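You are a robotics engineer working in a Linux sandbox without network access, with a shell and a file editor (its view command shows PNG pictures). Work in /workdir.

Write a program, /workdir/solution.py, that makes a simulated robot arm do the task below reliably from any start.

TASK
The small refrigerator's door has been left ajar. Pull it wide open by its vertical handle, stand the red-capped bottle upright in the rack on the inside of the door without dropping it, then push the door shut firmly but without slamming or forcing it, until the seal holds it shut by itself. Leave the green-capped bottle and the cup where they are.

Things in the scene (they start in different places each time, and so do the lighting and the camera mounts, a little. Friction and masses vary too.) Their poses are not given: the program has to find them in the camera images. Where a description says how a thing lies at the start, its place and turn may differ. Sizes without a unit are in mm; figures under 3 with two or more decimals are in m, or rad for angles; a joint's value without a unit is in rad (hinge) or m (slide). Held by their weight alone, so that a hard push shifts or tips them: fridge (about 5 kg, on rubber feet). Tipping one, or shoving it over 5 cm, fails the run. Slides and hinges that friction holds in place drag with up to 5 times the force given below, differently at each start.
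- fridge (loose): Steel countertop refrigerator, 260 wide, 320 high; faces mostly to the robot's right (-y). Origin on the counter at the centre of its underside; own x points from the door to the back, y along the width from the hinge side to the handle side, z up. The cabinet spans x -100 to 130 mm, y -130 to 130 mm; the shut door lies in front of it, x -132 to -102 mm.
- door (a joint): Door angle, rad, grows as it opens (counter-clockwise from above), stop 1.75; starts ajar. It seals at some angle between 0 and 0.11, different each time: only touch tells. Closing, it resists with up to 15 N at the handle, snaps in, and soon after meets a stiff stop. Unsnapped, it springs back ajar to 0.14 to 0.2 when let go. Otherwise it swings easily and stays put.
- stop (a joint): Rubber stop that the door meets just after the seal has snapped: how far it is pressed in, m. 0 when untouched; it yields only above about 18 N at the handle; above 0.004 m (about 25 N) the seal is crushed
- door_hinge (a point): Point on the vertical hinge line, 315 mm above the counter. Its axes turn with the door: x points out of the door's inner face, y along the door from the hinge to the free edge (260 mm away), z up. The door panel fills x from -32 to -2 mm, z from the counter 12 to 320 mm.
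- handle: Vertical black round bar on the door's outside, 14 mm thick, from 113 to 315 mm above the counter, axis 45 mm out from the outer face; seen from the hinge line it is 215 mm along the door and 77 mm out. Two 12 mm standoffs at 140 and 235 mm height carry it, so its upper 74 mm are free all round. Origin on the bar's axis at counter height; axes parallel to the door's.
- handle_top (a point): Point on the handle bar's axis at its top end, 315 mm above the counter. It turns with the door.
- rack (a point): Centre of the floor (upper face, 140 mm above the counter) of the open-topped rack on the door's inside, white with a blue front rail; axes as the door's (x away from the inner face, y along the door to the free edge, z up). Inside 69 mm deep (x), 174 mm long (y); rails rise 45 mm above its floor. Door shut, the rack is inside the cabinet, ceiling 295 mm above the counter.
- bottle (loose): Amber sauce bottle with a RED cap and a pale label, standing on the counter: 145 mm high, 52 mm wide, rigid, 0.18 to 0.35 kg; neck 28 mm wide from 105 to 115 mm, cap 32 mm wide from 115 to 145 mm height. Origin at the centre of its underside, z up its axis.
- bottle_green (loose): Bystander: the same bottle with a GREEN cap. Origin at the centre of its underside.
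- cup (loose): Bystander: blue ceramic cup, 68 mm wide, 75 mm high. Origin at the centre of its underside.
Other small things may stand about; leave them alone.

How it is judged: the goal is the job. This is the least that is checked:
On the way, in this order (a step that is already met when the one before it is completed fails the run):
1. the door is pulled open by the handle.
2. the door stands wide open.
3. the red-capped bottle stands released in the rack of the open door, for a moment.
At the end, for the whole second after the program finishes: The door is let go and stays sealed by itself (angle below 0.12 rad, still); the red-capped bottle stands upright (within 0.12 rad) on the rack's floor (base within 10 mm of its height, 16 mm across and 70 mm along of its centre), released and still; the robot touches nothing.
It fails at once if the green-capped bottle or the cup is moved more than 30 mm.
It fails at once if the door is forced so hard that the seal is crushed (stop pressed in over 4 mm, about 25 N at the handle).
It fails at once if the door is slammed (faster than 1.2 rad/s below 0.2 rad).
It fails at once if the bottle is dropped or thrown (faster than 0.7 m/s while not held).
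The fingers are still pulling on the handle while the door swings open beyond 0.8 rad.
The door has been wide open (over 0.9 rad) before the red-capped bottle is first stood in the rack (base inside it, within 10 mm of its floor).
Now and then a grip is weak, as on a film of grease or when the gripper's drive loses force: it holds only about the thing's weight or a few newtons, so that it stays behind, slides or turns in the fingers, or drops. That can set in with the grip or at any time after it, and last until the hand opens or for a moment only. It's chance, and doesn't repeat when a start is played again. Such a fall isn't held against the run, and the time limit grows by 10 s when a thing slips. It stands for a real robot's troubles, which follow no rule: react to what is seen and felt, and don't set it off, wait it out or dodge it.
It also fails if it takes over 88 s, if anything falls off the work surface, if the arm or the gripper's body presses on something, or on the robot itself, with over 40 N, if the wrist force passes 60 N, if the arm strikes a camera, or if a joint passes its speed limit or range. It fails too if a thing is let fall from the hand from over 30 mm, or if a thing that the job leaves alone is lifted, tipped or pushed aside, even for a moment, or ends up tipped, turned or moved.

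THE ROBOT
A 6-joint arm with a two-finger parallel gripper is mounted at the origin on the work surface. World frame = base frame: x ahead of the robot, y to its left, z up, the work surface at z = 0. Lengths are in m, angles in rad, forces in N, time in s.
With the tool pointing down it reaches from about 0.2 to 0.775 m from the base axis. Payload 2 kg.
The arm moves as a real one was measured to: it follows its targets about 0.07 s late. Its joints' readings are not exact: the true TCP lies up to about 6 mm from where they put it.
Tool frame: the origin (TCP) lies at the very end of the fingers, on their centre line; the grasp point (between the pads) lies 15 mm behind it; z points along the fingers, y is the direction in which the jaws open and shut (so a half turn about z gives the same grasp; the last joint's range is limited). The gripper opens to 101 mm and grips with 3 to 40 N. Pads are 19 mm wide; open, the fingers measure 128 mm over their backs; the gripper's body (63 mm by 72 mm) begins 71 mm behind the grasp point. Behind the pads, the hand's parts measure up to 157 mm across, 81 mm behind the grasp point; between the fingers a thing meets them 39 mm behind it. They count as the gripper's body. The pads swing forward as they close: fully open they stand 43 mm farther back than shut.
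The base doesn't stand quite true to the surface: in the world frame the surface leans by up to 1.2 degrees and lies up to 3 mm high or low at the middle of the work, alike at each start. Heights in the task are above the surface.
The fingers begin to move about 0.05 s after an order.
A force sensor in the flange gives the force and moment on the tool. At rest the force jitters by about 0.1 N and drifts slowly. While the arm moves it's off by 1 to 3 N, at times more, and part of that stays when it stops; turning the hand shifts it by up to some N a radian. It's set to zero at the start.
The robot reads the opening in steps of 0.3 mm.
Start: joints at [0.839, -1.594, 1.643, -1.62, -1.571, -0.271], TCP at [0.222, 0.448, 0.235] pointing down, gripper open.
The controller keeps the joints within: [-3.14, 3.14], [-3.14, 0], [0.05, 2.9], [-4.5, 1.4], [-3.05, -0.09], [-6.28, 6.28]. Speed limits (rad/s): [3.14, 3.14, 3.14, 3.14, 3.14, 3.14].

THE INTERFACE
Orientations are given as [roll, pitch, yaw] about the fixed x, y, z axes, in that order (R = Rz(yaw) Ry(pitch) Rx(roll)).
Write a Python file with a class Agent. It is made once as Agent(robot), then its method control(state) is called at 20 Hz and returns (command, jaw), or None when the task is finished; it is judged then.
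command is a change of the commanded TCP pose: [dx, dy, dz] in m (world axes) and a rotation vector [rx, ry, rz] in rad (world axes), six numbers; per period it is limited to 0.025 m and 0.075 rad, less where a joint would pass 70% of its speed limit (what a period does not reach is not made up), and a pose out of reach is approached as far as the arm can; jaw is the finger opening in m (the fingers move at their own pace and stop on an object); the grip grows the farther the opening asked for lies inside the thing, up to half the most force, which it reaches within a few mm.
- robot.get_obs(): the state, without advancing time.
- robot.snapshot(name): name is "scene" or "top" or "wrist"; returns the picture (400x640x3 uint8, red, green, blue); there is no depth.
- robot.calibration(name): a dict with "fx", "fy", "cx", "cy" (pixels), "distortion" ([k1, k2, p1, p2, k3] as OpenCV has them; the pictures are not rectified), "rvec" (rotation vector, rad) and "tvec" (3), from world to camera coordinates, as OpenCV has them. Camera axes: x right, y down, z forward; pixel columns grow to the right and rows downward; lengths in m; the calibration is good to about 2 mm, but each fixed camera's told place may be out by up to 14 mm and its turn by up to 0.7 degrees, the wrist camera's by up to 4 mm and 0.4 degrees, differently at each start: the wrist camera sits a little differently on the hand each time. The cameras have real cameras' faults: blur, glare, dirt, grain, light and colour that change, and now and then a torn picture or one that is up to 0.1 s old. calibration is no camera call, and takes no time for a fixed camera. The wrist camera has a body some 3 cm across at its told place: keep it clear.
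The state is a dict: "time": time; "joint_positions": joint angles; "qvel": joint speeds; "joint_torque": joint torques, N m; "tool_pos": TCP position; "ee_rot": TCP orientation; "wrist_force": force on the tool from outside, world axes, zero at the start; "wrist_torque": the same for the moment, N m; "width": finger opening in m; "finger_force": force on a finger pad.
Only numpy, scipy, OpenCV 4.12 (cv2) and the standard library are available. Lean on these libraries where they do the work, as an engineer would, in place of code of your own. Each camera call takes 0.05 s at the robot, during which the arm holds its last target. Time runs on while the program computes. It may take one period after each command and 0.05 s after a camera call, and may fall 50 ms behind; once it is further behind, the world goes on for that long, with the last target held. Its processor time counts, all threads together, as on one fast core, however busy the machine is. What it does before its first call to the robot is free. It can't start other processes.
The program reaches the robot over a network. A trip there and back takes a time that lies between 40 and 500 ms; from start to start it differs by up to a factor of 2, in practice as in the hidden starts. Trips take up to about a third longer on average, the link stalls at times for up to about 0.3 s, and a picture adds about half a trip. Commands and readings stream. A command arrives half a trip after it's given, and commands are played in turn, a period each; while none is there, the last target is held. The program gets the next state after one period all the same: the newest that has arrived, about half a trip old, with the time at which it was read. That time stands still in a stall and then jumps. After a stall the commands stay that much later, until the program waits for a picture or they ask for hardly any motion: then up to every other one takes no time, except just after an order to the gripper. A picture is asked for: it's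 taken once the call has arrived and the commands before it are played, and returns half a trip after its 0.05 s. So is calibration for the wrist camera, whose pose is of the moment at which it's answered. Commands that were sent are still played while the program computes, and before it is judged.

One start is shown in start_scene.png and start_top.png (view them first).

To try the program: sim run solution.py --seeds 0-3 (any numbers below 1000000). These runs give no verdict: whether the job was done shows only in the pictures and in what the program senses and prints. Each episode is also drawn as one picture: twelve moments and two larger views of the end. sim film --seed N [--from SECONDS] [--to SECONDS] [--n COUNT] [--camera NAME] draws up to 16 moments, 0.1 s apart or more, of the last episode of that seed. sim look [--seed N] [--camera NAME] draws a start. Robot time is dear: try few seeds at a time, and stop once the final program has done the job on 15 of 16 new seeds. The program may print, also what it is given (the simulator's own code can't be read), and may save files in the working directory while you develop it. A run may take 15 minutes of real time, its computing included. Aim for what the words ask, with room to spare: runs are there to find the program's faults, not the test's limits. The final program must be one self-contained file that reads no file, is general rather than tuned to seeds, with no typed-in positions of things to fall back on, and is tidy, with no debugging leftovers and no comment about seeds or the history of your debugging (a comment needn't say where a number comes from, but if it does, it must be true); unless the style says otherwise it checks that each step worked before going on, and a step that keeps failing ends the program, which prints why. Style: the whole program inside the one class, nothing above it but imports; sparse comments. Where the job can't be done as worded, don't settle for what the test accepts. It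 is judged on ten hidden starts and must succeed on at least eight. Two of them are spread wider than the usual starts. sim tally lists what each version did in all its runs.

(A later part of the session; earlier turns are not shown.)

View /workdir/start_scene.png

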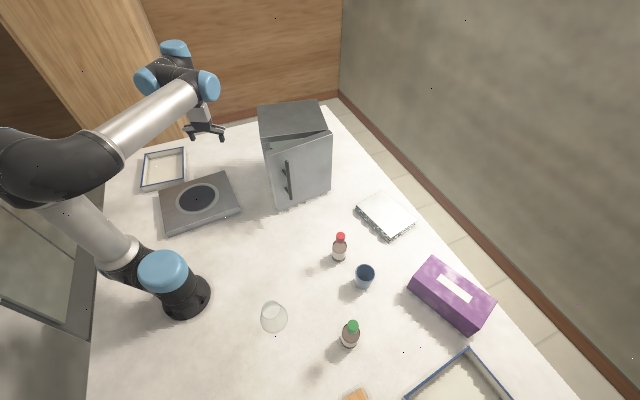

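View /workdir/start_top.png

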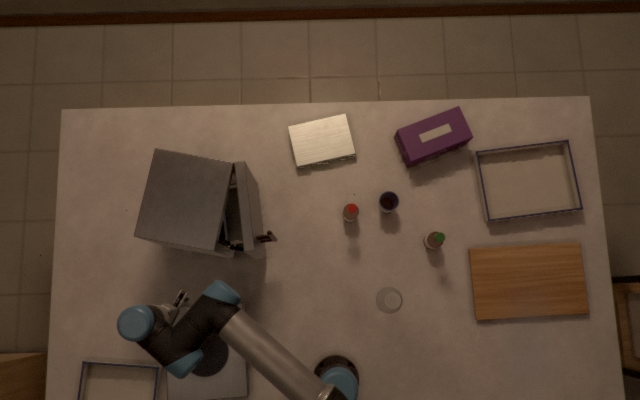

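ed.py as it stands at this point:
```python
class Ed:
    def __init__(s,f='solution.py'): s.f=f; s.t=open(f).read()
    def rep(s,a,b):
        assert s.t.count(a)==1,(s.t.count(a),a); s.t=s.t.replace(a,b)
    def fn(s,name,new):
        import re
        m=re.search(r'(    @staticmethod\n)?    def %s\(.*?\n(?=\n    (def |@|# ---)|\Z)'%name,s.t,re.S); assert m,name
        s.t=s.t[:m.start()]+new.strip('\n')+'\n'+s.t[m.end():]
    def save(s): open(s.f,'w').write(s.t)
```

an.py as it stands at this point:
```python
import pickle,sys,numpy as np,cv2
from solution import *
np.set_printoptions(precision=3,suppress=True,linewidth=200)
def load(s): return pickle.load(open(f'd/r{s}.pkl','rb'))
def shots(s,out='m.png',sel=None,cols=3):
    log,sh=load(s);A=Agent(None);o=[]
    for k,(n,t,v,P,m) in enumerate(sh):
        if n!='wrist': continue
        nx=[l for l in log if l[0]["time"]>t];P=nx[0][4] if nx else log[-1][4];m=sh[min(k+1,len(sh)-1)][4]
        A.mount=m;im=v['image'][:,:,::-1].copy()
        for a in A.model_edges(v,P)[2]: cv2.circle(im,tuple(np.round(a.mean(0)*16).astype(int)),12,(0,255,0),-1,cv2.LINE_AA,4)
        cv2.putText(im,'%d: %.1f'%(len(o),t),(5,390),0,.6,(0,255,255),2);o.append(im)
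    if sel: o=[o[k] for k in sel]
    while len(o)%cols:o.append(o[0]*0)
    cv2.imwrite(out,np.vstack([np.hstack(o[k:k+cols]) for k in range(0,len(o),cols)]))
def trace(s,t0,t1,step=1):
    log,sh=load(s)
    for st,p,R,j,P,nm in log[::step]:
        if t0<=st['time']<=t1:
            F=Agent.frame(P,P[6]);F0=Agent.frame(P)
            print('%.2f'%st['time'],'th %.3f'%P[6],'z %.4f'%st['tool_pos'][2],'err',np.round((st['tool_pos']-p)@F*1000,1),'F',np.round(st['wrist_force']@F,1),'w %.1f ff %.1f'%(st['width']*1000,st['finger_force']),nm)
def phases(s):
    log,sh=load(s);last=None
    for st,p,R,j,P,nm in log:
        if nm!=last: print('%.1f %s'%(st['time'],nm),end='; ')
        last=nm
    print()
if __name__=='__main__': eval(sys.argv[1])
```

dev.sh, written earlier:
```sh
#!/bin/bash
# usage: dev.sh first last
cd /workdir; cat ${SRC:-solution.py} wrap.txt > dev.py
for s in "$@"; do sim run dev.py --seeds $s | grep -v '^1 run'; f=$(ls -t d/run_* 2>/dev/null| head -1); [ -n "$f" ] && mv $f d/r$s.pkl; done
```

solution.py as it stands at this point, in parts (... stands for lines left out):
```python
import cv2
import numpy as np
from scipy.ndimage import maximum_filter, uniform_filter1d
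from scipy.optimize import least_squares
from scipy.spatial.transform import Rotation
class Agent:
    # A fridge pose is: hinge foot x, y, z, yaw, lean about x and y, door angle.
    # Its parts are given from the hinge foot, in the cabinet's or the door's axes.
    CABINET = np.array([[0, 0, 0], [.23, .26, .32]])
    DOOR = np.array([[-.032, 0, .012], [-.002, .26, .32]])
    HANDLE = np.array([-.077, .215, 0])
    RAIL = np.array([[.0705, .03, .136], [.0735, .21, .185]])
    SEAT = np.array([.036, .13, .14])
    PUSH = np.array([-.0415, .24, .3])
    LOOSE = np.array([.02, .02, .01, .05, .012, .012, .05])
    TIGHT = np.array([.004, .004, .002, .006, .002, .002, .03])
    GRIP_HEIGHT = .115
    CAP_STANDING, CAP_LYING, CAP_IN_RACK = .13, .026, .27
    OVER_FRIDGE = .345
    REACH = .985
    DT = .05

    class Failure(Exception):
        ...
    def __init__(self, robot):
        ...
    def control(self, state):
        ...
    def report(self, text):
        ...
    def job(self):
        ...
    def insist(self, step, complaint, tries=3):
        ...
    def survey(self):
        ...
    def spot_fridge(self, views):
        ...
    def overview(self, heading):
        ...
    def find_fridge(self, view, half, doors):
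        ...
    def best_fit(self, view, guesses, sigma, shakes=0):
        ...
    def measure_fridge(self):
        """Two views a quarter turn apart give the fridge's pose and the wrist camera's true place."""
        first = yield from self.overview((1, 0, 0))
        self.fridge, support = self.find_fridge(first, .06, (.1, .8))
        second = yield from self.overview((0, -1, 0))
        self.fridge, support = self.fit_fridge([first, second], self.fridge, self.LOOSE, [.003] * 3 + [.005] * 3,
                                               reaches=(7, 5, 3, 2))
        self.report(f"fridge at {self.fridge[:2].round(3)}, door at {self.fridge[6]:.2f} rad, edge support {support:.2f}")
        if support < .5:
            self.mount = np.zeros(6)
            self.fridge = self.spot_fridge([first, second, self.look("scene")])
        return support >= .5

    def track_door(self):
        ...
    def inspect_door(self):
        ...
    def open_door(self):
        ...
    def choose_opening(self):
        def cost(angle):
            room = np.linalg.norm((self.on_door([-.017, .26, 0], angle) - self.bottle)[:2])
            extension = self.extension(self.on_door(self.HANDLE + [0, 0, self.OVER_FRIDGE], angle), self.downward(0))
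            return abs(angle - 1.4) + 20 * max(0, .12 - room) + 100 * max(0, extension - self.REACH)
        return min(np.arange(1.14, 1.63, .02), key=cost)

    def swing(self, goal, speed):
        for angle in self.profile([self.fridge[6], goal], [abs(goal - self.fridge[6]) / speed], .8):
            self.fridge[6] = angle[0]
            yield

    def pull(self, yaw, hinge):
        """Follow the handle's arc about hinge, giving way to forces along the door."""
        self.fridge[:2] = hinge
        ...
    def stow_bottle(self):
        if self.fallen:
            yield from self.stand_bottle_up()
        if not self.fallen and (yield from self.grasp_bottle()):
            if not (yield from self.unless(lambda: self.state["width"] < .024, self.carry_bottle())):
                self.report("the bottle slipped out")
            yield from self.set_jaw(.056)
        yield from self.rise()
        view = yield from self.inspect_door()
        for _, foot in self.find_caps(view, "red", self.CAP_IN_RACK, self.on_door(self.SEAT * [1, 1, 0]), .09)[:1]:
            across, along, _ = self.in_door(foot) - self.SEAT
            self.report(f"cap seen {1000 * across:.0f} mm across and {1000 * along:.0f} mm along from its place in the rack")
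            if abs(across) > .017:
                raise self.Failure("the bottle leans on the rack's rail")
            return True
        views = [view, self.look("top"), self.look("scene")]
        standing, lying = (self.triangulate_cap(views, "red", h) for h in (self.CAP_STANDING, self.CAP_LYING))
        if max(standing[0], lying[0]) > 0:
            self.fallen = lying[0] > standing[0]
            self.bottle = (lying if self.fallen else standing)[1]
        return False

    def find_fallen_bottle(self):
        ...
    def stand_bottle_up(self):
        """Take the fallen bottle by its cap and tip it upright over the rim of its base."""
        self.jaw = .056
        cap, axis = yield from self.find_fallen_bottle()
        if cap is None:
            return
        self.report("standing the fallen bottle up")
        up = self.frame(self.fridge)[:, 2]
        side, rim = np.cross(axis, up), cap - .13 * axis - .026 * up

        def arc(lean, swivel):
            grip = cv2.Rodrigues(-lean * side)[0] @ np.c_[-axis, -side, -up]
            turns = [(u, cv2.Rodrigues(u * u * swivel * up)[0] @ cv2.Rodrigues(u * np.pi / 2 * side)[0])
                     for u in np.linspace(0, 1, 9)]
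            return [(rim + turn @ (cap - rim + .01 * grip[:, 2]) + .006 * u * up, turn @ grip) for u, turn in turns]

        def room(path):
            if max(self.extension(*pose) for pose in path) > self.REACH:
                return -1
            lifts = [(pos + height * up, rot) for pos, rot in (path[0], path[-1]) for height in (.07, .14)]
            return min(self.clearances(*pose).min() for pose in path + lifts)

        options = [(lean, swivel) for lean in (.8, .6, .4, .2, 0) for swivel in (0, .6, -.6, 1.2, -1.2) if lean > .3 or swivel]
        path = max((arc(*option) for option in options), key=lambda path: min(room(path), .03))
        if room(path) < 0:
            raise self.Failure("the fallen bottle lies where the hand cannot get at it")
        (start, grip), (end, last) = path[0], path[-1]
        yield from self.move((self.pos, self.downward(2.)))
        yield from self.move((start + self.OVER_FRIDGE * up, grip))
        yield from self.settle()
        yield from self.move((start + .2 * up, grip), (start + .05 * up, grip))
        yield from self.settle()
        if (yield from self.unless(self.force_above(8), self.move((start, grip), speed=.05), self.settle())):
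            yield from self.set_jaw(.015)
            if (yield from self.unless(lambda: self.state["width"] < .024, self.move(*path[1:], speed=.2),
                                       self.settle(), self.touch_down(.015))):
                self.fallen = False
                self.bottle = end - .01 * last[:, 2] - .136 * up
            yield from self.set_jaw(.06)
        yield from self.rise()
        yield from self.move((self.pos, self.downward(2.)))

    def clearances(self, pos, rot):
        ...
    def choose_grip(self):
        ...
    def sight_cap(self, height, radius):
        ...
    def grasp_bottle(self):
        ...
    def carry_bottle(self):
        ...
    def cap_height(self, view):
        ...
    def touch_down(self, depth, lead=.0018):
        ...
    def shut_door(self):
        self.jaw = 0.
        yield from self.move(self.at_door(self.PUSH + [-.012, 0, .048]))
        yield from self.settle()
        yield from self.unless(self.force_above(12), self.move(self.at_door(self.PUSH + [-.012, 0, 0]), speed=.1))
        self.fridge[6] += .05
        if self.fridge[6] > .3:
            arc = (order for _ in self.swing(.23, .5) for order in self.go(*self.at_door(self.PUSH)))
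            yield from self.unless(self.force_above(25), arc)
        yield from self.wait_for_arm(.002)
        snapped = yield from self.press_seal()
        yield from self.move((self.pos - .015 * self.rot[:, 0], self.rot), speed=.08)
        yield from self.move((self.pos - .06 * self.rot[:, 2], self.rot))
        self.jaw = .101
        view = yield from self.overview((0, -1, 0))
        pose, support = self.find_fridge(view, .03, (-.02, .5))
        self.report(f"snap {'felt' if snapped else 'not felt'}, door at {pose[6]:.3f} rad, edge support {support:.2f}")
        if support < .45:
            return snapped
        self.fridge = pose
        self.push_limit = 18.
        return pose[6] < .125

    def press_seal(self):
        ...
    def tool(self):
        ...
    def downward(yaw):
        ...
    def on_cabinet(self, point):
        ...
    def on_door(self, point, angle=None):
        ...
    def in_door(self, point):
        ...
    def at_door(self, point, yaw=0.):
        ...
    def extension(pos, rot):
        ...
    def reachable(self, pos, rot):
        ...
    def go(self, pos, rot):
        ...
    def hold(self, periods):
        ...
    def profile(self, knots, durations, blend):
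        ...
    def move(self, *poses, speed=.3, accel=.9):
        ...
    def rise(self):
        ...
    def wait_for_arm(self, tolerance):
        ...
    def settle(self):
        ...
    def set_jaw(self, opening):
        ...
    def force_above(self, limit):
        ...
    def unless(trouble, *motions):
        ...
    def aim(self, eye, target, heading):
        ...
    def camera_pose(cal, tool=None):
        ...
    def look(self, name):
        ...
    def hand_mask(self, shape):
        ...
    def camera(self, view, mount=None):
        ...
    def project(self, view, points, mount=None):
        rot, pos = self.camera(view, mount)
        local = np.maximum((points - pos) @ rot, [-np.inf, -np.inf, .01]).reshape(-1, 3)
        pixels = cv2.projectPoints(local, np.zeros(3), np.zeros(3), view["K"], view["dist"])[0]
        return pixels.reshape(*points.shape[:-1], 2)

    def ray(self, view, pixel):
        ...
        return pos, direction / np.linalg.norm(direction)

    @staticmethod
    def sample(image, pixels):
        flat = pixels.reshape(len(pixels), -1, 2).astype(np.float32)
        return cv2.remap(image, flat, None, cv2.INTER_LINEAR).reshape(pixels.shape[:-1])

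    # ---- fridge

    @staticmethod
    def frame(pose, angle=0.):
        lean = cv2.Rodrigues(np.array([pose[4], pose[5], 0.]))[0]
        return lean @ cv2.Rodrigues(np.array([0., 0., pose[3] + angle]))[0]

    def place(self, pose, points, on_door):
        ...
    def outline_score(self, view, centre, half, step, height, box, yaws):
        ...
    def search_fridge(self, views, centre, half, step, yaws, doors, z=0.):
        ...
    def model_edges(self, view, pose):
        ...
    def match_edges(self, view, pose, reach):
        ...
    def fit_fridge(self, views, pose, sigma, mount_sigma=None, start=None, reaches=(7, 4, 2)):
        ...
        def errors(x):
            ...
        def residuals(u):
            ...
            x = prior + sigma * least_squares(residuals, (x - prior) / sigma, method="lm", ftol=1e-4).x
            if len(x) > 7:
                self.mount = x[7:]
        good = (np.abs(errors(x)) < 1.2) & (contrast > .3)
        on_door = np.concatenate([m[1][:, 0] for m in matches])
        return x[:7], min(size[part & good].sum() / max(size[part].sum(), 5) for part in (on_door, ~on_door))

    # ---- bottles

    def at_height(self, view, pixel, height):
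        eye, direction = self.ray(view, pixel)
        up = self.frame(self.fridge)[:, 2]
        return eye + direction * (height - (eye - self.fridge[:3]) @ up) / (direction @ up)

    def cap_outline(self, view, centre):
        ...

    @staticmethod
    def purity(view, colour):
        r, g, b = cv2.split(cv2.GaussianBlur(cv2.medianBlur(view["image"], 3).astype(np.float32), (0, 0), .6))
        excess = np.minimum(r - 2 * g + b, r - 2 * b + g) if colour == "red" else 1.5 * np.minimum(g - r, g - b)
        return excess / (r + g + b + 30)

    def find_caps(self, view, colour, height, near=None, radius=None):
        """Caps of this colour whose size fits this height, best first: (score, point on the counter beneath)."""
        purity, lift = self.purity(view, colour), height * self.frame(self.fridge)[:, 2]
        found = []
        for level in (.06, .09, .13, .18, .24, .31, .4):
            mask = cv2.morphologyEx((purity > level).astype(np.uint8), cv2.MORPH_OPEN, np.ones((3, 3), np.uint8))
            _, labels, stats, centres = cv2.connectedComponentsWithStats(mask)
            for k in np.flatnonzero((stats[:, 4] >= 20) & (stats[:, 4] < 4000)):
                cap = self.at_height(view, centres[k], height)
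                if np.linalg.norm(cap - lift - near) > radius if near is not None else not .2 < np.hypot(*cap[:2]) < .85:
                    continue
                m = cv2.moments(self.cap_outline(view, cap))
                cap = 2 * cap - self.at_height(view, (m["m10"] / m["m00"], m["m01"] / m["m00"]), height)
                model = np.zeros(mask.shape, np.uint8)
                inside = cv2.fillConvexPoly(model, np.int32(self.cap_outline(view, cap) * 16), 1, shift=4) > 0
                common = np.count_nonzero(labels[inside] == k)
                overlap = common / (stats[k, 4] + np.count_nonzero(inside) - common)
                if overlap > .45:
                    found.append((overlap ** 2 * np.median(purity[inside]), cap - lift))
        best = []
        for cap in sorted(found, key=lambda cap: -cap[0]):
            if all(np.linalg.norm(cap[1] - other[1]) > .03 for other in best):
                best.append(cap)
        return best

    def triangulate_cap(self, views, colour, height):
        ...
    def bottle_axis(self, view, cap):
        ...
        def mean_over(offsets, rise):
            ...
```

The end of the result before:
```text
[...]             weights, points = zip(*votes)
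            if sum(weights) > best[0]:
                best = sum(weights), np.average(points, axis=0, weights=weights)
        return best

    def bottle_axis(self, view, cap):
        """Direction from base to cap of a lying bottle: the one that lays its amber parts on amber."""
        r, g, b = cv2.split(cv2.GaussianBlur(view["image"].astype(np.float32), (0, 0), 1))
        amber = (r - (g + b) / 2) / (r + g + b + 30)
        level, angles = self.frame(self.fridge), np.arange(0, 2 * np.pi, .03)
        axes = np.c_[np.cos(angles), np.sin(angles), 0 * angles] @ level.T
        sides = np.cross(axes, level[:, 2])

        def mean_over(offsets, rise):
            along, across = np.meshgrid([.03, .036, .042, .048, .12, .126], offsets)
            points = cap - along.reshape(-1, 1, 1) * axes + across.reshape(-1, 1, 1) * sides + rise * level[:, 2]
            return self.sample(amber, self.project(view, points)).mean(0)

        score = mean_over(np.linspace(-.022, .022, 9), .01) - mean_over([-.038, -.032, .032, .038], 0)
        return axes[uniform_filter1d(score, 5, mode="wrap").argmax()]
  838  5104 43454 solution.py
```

```bash
cd /workdir; python3 - <<'E'
from ed import *
e=Ed()
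e.rep("""        pixels = cv2.projectPoints(local, np.zeros(3), np.zeros(3), view["K"], view["dist"])[0]
""","""        pixels = cv2.projectPoints(local, np.zeros(3), np.zeros(3), view["K"], view["dist"])[0] if len(local) else local
""")
e.rep("""        for _, foot in self.find_caps(view, "red", self.CAP_IN_RACK, self.on_door(self.SEAT * [1, 1, 0]), .09)[:1]:
            across, along, _ = self.in_door(foot) - self.SEAT
            self.report(f"cap seen {1000 * across:.0f} mm across and {1000 * along:.0f} mm along from its place in the rack")
""","""        caps = self.find_caps(view, "red", self.CAP_IN_RACK, self.on_door(self.SEAT * [1, 1, 0]), .09, match=.65)
        if caps:
            across = (self.in_door(caps[0][1]) - self.SEAT)[0]
            self.report(f"bottle in the rack, cap {1000 * across:+.0f} mm across from the middle")
""")
e.rep("near=None, radius=None):","near=None, radius=None, match=.45):");e.rep("overlap > .45","overlap > match")
e.rep("""                if np.linalg.norm(cap - lift - near) > radius if near is not None else not .2 < np.hypot(*cap[:2]) < .85:
""","""                wanted = .2 < np.hypot(*cap[:2]) < .85 if near is None else np.linalg.norm(cap - lift - near) < radius
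                if not wanted:
""")
e.rep("""        yield from self.unless(self.force_above(12), self.move(self.at_door(self.PUSH + [-.012, 0, 0]), speed=.1))
        self.fridge[6] += .05
""","""        descent = self.move(self.at_door(self.PUSH + [-.012, 0, 0]), speed=.08)
        if not (yield from self.unless(self.force_above(12), descent)):
            yield from self.rise()
            yield from self.inspect_door()
            return False
        self.fridge[6] += .012 / self.PUSH[1]
""")
e.rep("""    SEAT = np.array([.036, .13, .14])
    PUSH = np.array([-.0415, .24, .3])
    LOOSE = np.array([.02, .02, .01, .05, .012, .012, .05])
""","""    SEAT = np.array([.036, .13, .14])  # where the bottle is stood
    PUSH = np.array([-.0415, .24, .3])  # TCP with the side of the shut fingers on the door
    LOOSE = np.array([.02, .02, .01, .05, .012, .012, .05])  # spreads of a pose's prior
""")
e.rep("    def swing(self, goal, speed):\n","    def swing(self, goal, speed):\n        \"\"\"Advance the door angle of the fridge pose, one period at a time.\"\"\"\n")
e.rep("""        self.report(f"fridge at {self.fridge[:2].round(3)}, door at {self.fridge[6]:.2f} rad, edge support {support:.2f}")""",
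"""        self.report(f"hinge at {self.fridge[:2].round(3)}, door at {self.fridge[6]:.2f} rad, support {support:.2f}")""")
e.rep("rad, edge support {","rad, support {")
e.rep("""        options = [(lean, swivel) for lean in (.8, .6, .4, .2, 0) for swivel in (0, .6, -.6, 1.2, -1.2) if lean > .3 or swivel]
        path = max((arc(*option) for option in options), key=lambda path: min(room(path), .03))
""","""        paths = (arc(lean, swivel) for lean in (.8, .6, .4, .2, 0) for swivel in (0, .6, -.6, 1.2, -1.2))
        path = max(paths, key=lambda path: min(room(path), .03))
""")
e.rep("    # ---- fridge\n","    # ---- fitting the fridge to pictures\n");e.rep("    # ---- bottles\n","    # ---- bottles in pictures\n")
e.save()
E
awk 'length>120' solution.py; sed -n 305,560p solution.py; sim run solution.py --seeds 2000-2005
```

```text
        eye, direction = self.ray(view, (cols.mean() + u - 30, rows.mean() + v - 60)) if len(rows) else self.ray(view, (u, v))
            return np.concatenate([((self.project(view, self.place(x[:7], points, flags), mount) - found) * normal).sum(1)
            caps = self.find_caps(view, "red", height, self.bottle, radius)
            if caps:
                self.bottle = caps[0][1]
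                return view
        return None

    def grasp_bottle(self):
        self.jaw = .06
        up, rot = self.frame(self.fridge)[:, 2], self.choose_grip()
        yield from self.move((self.bottle + self.OVER_FRIDGE * up - .03 * rot[:, 0], rot))
        if not (yield from self.sight_cap(self.CAP_STANDING, .08)):
            return False
        rot = self.choose_grip()
        yield from self.move((self.bottle + self.OVER_FRIDGE * up, rot), (self.bottle + .18 * up, rot))
        if not (yield from self.sight_cap(self.CAP_STANDING, .025)):
            return False
        blocked = self.force_above(8)
        descent = self.move((self.bottle + .165 * up, rot), (self.bottle + self.GRIP_HEIGHT * up, rot), speed=.08)
        if (yield from self.unless(blocked, descent, self.settle())):
            for _ in range(3):
                yield from self.set_jaw(.015)
                self.gripped_at = self.cap_height(self.look("wrist"))
                if not .026 < self.state["width"] < .036:
                    break
                if self.state["finger_force"] > 14:
                    return True
                self.report("weak grip, gripping anew")
                yield from self.set_jaw(.05)
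        yield from self.set_jaw(.06)
        return False

    def carry_bottle(self):
        seat = self.SEAT + [0, 0, self.GRIP_HEIGHT]
        lifted = self.pos - .225 * self.rot[:, 2]
        path = [(lifted, self.rot)]
        here = self.in_door(lifted)
        if here[0] < .08:
            path += [(self.on_door([here[0], max(here[1], .33), here[2]]), self.rot),
                     (self.on_door([.08, np.clip(here[1], .33, .38), here[2]]), self.rot)]
        yield from self.move(*path, self.at_door(seat + [.002, 0, .08]), accel=.7)
        yield from self.settle()
        view = self.look("wrist")
        pose, support = self.fit_fridge([view], self.fridge, self.TIGHT / 2, reaches=(5, 3, 2))
        if support > .5:
            self.fridge = pose
        slid = np.clip(self.gripped_at - self.cap_height(view), 0, .03)
        seat[2] += slid
        for shift in (0, -.006, .005):
            spot = seat + [shift, 0, 0]
            yield from self.move(self.at_door(spot + [0, 0, .058]))
            yield from self.settle()
            yield from self.touch_down(.046, lead=.005)
            yield from self.touch_down(self.in_door(self.pos)[2] - spot[2] + slid + .016)
            if self.in_door(self.pos)[2] < spot[2] + .03:
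                return
        raise self.Failure("the bottle keeps catching on the rack")

    def cap_height(self, view):
        """Height of the held cap's middle above the fingertips, taking it to lie on the tool's axis."""
        rot, pos = view["tool"]
        u, v = self.project(view, pos - .014 * rot[:, 2]).astype(int)
        patch = self.purity(view, "red")[v - 60:v + 45, u - 30:u + 31]
        rows, cols = np.nonzero(patch > .6 * np.percentile(patch, 88))
        eye, direction = self.ray(view, (cols.mean() + u - 30, rows.mean() + v - 60)) if len(rows) else self.ray(view, (u, v))
        return -(eye - pos + direction * ((pos - eye) @ rot[:, 0]) / (direction @ rot[:, 0])) @ rot[:, 2]

    def touch_down(self, depth, lead=.0018):
        """Creep down until the load is borne, commanding at most lead beyond the last position read."""
        yield from self.hold(2)
        rest, start, down = self.state["wrist_force"], self.pos, -self.frame(self.fridge)[:, 2]
        while (self.pos - start) @ down < depth:
            if (rest - self.state["wrist_force"]) @ down > 4:
                yield from self.move((self.state["tool_pos"], self.rot))
                break
            ahead = (self.pos - self.state["tool_pos"]) @ down
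            yield from self.go(self.pos + np.clip(lead - ahead, .00005, .3 * lead) * down, self.rot)
        yield from self.wait_for_arm(.002)

    # ---- shutting

    def shut_door(self):
        self.jaw = 0.
        yield from self.move(self.at_door(self.PUSH + [-.012, 0, .048]))
        yield from self.settle()
        descent = self.move(self.at_door(self.PUSH + [-.012, 0, 0]), speed=.08)
        if not (yield from self.unless(self.force_above(12), descent)):
            yield from self.rise()
            yield from self.inspect_door()
            return False
        self.fridge[6] += .012 / self.PUSH[1]
        if self.fridge[6] > .3:
            arc = (order for _ in self.swing(.23, .5) for order in self.go(*self.at_door(self.PUSH)))
            yield from self.unless(self.force_above(25), arc)
        yield from self.wait_for_arm(.002)
        snapped = yield from self.press_seal()
        yield from self.move((self.pos - .015 * self.rot[:, 0], self.rot), speed=.08)
        yield from self.move((self.pos - .06 * self.rot[:, 2], self.rot))
        self.jaw = .101
        view = yield from self.overview((0, -1, 0))
        pose, support = self.find_fridge(view, .03, (-.02, .5))
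        self.report(f"snap {'felt' if snapped else 'not felt'}, door at {pose[6]:.3f} rad, support {support:.2f}")
        if support < .45:
            return snapped
        self.fridge = pose
        self.push_limit = 18.
        return pose[6] < .125

    def press_seal(self):
        """Push until the force has risen, fallen with the snap, and risen again on the stop."""
        yield from self.hold(4)
        inward, rest = self.rot[:, 0], self.state["wrist_force"]
        forces, peak, valley, loaded_at = [0., 0.], 0., None, None
        while self.fridge[6] > -.1:
            forces.append((rest - self.state["wrist_force"]) @ inward)
            force, travel = np.median(forces[-3:]), self.state["tool_pos"] @ inward
            peak = max(peak, force)
            if valley is not None:
                valley = min(valley, force)
                if force > valley + 4:
                    break
            elif peak - force > max(3, .4 * peak):
                valley = force
            if loaded_at is None and force > 6:
                loaded_at = travel
            if force > self.push_limit or (loaded_at is not None and valley is None and travel > loaded_at + .012):
                break
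            lead, speed = (.006, .015) if self.fridge[6] > .165 else (.0025, .007)
            self.fridge[6] -= np.clip(lead - (self.pos @ inward - travel), .00003, speed * self.DT) / self.PUSH[1]
            yield from self.go(self.on_door(self.PUSH), self.rot)
        return valley is not None

    # ---- motion

    def tool(self):
        return Rotation.from_euler("xyz", self.state["ee_rot"]).as_matrix(), np.array(self.state["tool_pos"])

    @staticmethod
    def downward(yaw):
        return Rotation.from_euler("xyz", [np.pi, 0, yaw]).as_matrix()

    def on_cabinet(self, point):
        return self.on_door(point, 0.)

    def on_door(self, point, angle=None):
        return self.fridge[:3] + self.frame(self.fridge, self.fridge[6] if angle is None else angle) @ point

    def in_door(self, point):
        return (point - self.fridge[:3]) @ self.frame(self.fridge, self.fridge[6])

    def at_door(self, point, yaw=0.):
        return self.on_door(point), self.frame(self.fridge, self.fridge[6]) @ self.downward(yaw)

    @staticmethod
    def extension(pos, rot):
        """Distance from the shoulder to the wrist as a share of the straight arm's length."""
        wrist = pos - .333 * rot[:, 2]
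        radius = np.sqrt(max(wrist[:2] @ wrist[:2] - .133 ** 2, 0))
        lean = np.arctan2(rot[:2, 2] @ wrist[:2] / np.hypot(*wrist[:2]), -rot[2, 2])
        return np.hypot(radius - .1 * np.cos(lean), wrist[2] - .1 * np.sin(lean) - .1625) / .817

    def reachable(self, pos, rot):
        for _ in range(6):
            excess = max(0, self.extension(pos, rot) - self.REACH)
            pos = pos - excess * np.r_[pos[:2], 0] / np.hypot(*pos[:2])
        return pos

    def go(self, pos, rot):
        """Command a nearby pose, kept within reach and spread over more periods if the elbow would be too fast."""
        pos = self.reachable(pos, rot)
        elbow = 2 * np.arccos(np.minimum([self.extension(pos, rot), self.extension(self.pos, self.rot)], 1))
        count = 1 + int(np.ptp(elbow) / .085)
        step = np.r_[pos - self.pos, Rotation.from_matrix(rot @ self.rot.T).as_rotvec()] / count
        for _ in range(count):
            self.pos, self.rot = self.pos + step[:3], cv2.Rodrigues(step[3:])[0] @ self.rot
            yield step, self.jaw

    def hold(self, periods):
        for _ in range(periods):
            yield np.zeros(6), self.jaw

    def profile(self, knots, durations, blend):
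        """One sample per period along straight legs, with starts, stops and corners rounded over blend seconds."""
        size = 2 * int(blend / self.DT / 2) + 1
        times = np.r_[0, np.cumsum(np.maximum(durations, self.DT))]
        t = self.DT * np.arange(1 - size // 2, np.ceil(times[-1] / self.DT) + size // 2 + 1)
        legs = np.transpose([np.interp(t, times, column) for column in np.reshape(knots, (len(knots), -1)).T])
        return uniform_filter1d(legs, size, axis=0, mode="nearest")

    def move(self, *poses, speed=.3, accel=.9):
        origin = self.rot
        knots = np.array([np.r_[pos, Rotation.from_matrix(rot @ origin.T).as_rotvec()]
                          for pos, rot in ((self.pos, origin), *poses)])
        lengths, angles = np.linalg.norm(np.diff(knots, axis=0).reshape(-1, 2, 3), axis=2).T
        lengths = np.maximum(lengths, angles * speed / 1.25)
        speed = min(speed, np.sqrt(lengths.sum() * accel) + 1e-4)
        for knot in self.profile(knots, lengths / speed, speed / accel):
            yield from self.go(knot[:3], cv2.Rodrigues(knot[3:])[0] @ origin)

    def rise(self):
        up = self.frame(self.fridge)[:, 2]
        gain = self.OVER_FRIDGE - (self.pos - self.fridge[:3]) @ up
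        if gain > 0:
            yield from self.move((self.pos + gain * up, self.rot))

    def wait_for_arm(self, tolerance):
        """Wait until the arm is at rest; tell whether that is at the commanded place."""
        still_since = None
        for _ in range(100):
            yield from self.hold(1)
            if np.abs(self.state["qvel"]).max() > .02:
                still_since = None
            elif np.linalg.norm(self.state["tool_pos"] - self.pos) < tolerance:
                return True
            elif still_since is None:
                still_since = self.state["time"]
            elif self.state["time"] - still_since > 1:
                break
        return False

    def settle(self):
        """Come to rest in free space, making up any motion that the controller has cut short."""
        if not (yield from self.wait_for_arm(.001)):
            goal = self.pos, self.rot
            self.rot, self.pos = self.tool()
            yield from self.move(goal, speed=.1)
            yield from self.wait_for_arm(.001)

    def set_jaw(self, opening):
        closing, self.jaw = opening < self.state["width"], opening
        widths = {}
        for _ in range(60):
            yield from self.hold(1)
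            widths[self.state["time"]] = width = self.state["width"]
            there = abs(width - opening) < .002 or (closing and self.state["finger_force"] > 1)
            if there and len(widths) > 2 and np.ptp(list(widths.values())[-3:]) < .0005:
                return

    def force_above(self, limit):
        rest = self.state["wrist_force"]
        return lambda: np.linalg.norm(self.state["wrist_force"] - rest) > limit

    @staticmethod
    def unless(trouble, *motions):
        """Run the motions in turn; break off and return False as soon as there is trouble."""
        for motion in motions:
            for order in motion:
                yield order
                if trouble():
                    return False
        return True

    def aim(self, eye, target, heading):
        """Put the wrist camera at eye, with the fingers parallel to its line of sight to target."""
        z = (target - eye) / np.linalg.norm(target - eye)
        y = np.cross(z, heading) / np.linalg.norm(np.cross(z, heading))
        rot = np.c_[np.cross(y, z), y, z]
seed 2000: ran (48.23 s, 1.17 s of it while the program computed)
  peaks (forces smoothed over 0.04 s; joint_speed as a share of its limit): {'wrist_N': 12.06, 'joint_speed': 0.49}
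  printed:
      5.2 s  hinge at [0.583 0.315], door at 0.28 rad, support 0.94
     15.9 s  door at 1.40 rad
     31.7 s  bottle in the rack, cap -1 mm across from the middle
     46.8 s  snap felt, door at 0.013 rad, support 0.96
     46.8 s  done
seed 2001: ran (46.95 s, 1.19 s of it while the program computed)
  peaks (forces smoothed over 0.04 s; joint_speed as a share of its limit): {'wrist_N': 12.88, 'joint_speed': 0.49}
  printed:
      5.6 s  hinge at [0.66  0.275], door at 0.28 rad, support 0.97
     16.7 s  door at 1.40 rad
     32.4 s  bottle in the rack, cap -2 mm across from the middle
     45.5 s  snap felt, door at 0.088 rad, support 0.94
     45.5 s  done
seed 2002: ran (47.03 s, 1.11 s of it while the program computed)
  peaks (forces smoothed over 0.04 s; joint_speed as a share of its limit): {'wrist_N': 15.33, 'joint_speed': 0.46}
  printed:
      5.0 s  hinge at [0.626 0.372], door at 0.25 rad, support 0.97
     15.7 s  door at 1.41 rad
     31.1 s  bottle in the rack, cap -3 mm across from the middle
     45.6 s  snap felt, door at 0.014 rad, support 0.99
     45.6 s  done
seed 2003: ran (48.07 s, 2.01 s of it while the program computed)
  peaks (forces smoothed over 0.04 s; joint_speed as a share of its limit): {'wrist_N': 11.57, 'joint_speed': 0.5}
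  printed:
      5.9 s  hinge at [0.598 0.265], door at 0.36 rad, support 0.85
     16.5 s  door at 1.41 rad
     31.6 s  bottle in the rack, cap -0 mm across from the middle
     46.3 s  snap felt, door at 0.023 rad, support 0.88
     46.3 s  done
seed 2004: ran (37.98 s, 1.81 s of it while the program computed)
  peaks (forces smoothed over 0.04 s; joint_speed as a share of its limit): {'wrist_N': 5.91, 'joint_speed': 0.49}
  printed:
      5.6 s  hinge at [0.632 0.243], door at 0.30 rad, support 0.90
     15.9 s  door at 1.41 rad
     36.6 s  gave up: the bottle does not get into the rack
seed 2005: ran (48.09 s, 1.53 s of it while the program computed)
  peaks (forces smoothed over 0.04 s; joint_speed as a share of its limit): {'wrist_N': 9.97, 'joint_speed': 0.49}
  printed:
      5.5 s  hinge at [0.59  0.336], door at 0.27 rad, support 0.87
     16.4 s  door at 1.40 rad
     33.4 s  bottle in the rack, cap +3 mm across from the middle
     46.4 s  snap felt, door at 0.072 rad, support 0.79
     46.4 s  done
seed 2000 drawn, picture: /workdir/pics/film_31_2000.png
seed 2001 drawn, picture: /workdir/pics/film_31_2001.png
seed 2002 drawn, picture: /workdir/pics/film_31_2002.png
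seed 2003 drawn, picture: /workdir/pics/film_31_2003.png
seed 2004 drawn, picture: /workdir/pics/film_31_2004.png
seed 2005 drawn, picture: /workdir/pics/film_31_2005.png
6 run
```

View /workdir/pics/film_31_2004.png

```bash
cd /workdir; ./dev.sh 2004; python3 an.py "shots(2004,sel=[3,4,5,6,7,8]),phases(2004)"
```

View /workdir/m.png

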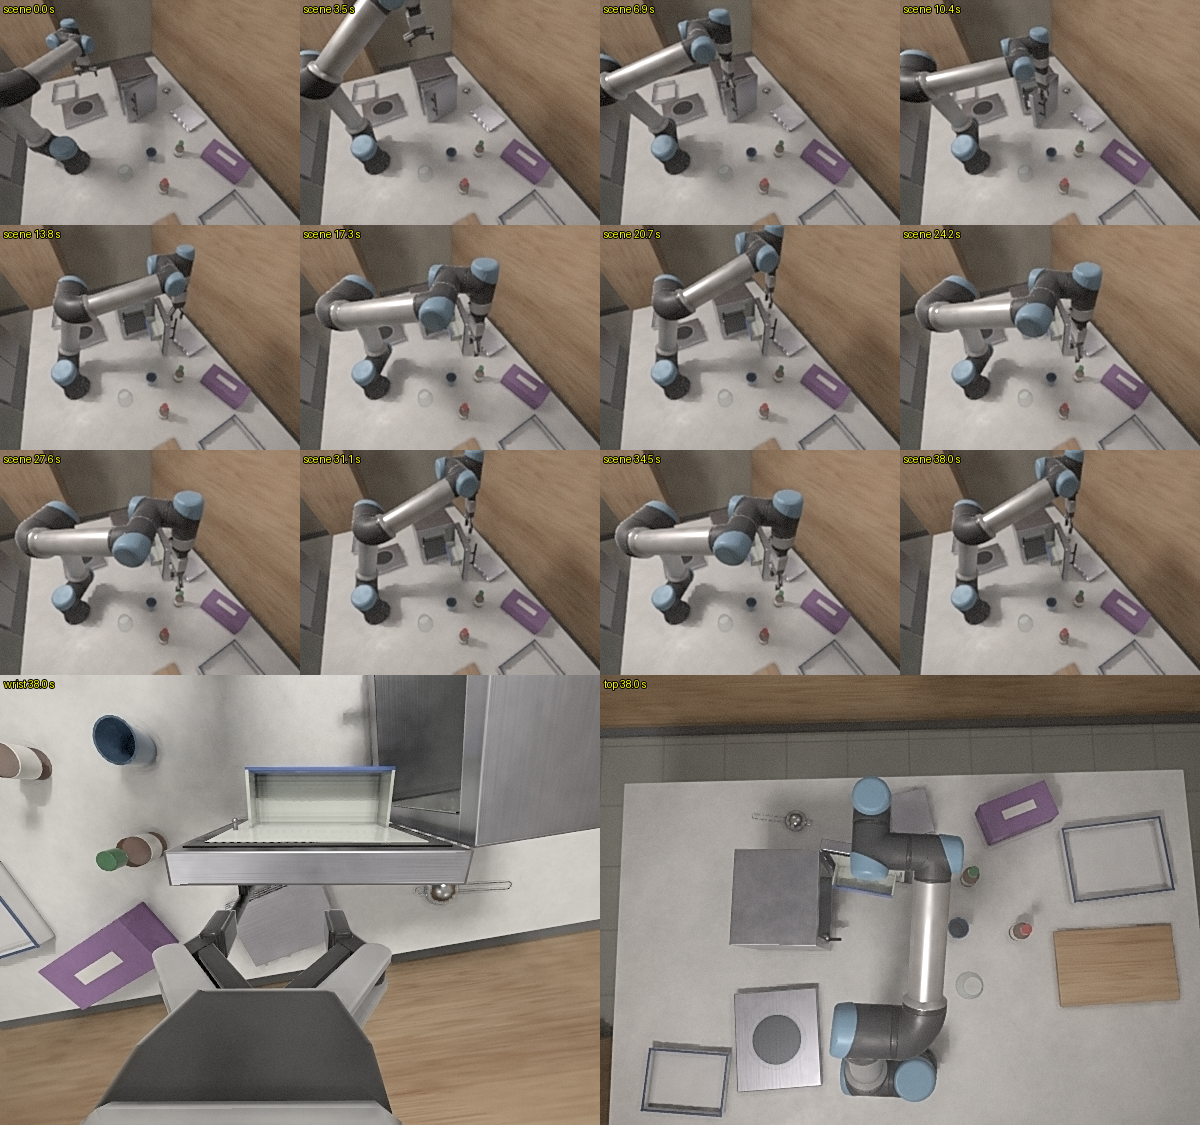

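```text
seed 2004: ran (37.55 s, 1.49 s of it while the program computed)
  peaks (forces smoothed over 0.04 s; joint_speed as a share of its limit): {'wrist_N': 5.89, 'joint_speed': 0.49}
  printed:
      5.6 s  hinge at [0.632 0.243], door at 0.30 rad, support 0.90
     15.9 s  door at 1.41 rad
     36.1 s  gave up: the bottle does not get into the rack
seed 2004 drawn, picture: /workdir/pics/film_32_2004.png
0.0 rise/move/go; 1.3 insist/measure_fridge/overview/aim/move/go; 2.7 insist/measure_fridge/overview/aim/settle/wait_for_arm/hold; 3.0 insist/measure_fridge/overview/aim/move/go; 5.0 insist/measure_fridge/overview/aim/settle/wait_for_arm/hold; 5.4 insist/open_door/move/go; 6.9 insist/open_door/settle/wait_for_arm/hold; 7.0 insist/open_door/move/go; 7.6 insist/open_door/settle/wait_for_arm/hold; 7.8 insist/open_door/unless; 8.7 insist/open_door/set_jaw/hold; 9.2 insist/open_door/unless; 12.7 insist/open_door/wait_for_arm/hold; 12.9 insist/open_door/set_jaw/hold; 13.4 insist/open_door/rise/move/go; 13.9 insist/open_door/inspect_door/move/go; 15.5 insist/open_door/inspect_door/settle/wait_for_arm/hold; 15.7 insist/stow_bottle/grasp_bottle/move/go; 17.8 insist/stow_bottle/grasp_bottle/sight_cap/settle/wait_for_arm/hold; 17.9 insist/stow_bottle/rise/move/go; 18.3 insist/stow_bottle/inspect_door/move/go; 20.2 insist/stow_bottle/inspect_door/settle/wait_for_arm/hold; 20.3 insist/stow_bottle/grasp_bottle/move/go; 22.8 insist/stow_bottle/grasp_bottle/sight_cap/settle/wait_for_arm/hold; 23.0 insist/stow_bottle/inspect_door/move/go; 25.1 insist/stow_bottle/inspect_door/settle/wait_for_arm/hold; 25.3 insist/stow_bottle/grasp_bottle/move/go; 27.8 insist/stow_bottle/grasp_bottle/sight_cap/settle/wait_for_arm/hold; 28.0 insist/stow_bottle/inspect_door/move/go; 30.2 insist/stow_bottle/inspect_door/settle/wait_for_arm/hold; 30.4 insist/stow_bottle/grasp_bottle/move/go; 33.0 insist/stow_bottle/grasp_bottle/sight_cap/settle/wait_for_arm/hold; 33.2 insist/stow_bottle/rise/move/go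; 33.5 insist/stow_bottle/inspect_door/move/go; 35.4 insist/stow_bottle/inspect_door/settle/wait_for_arm/hold; 35.6 ;
```

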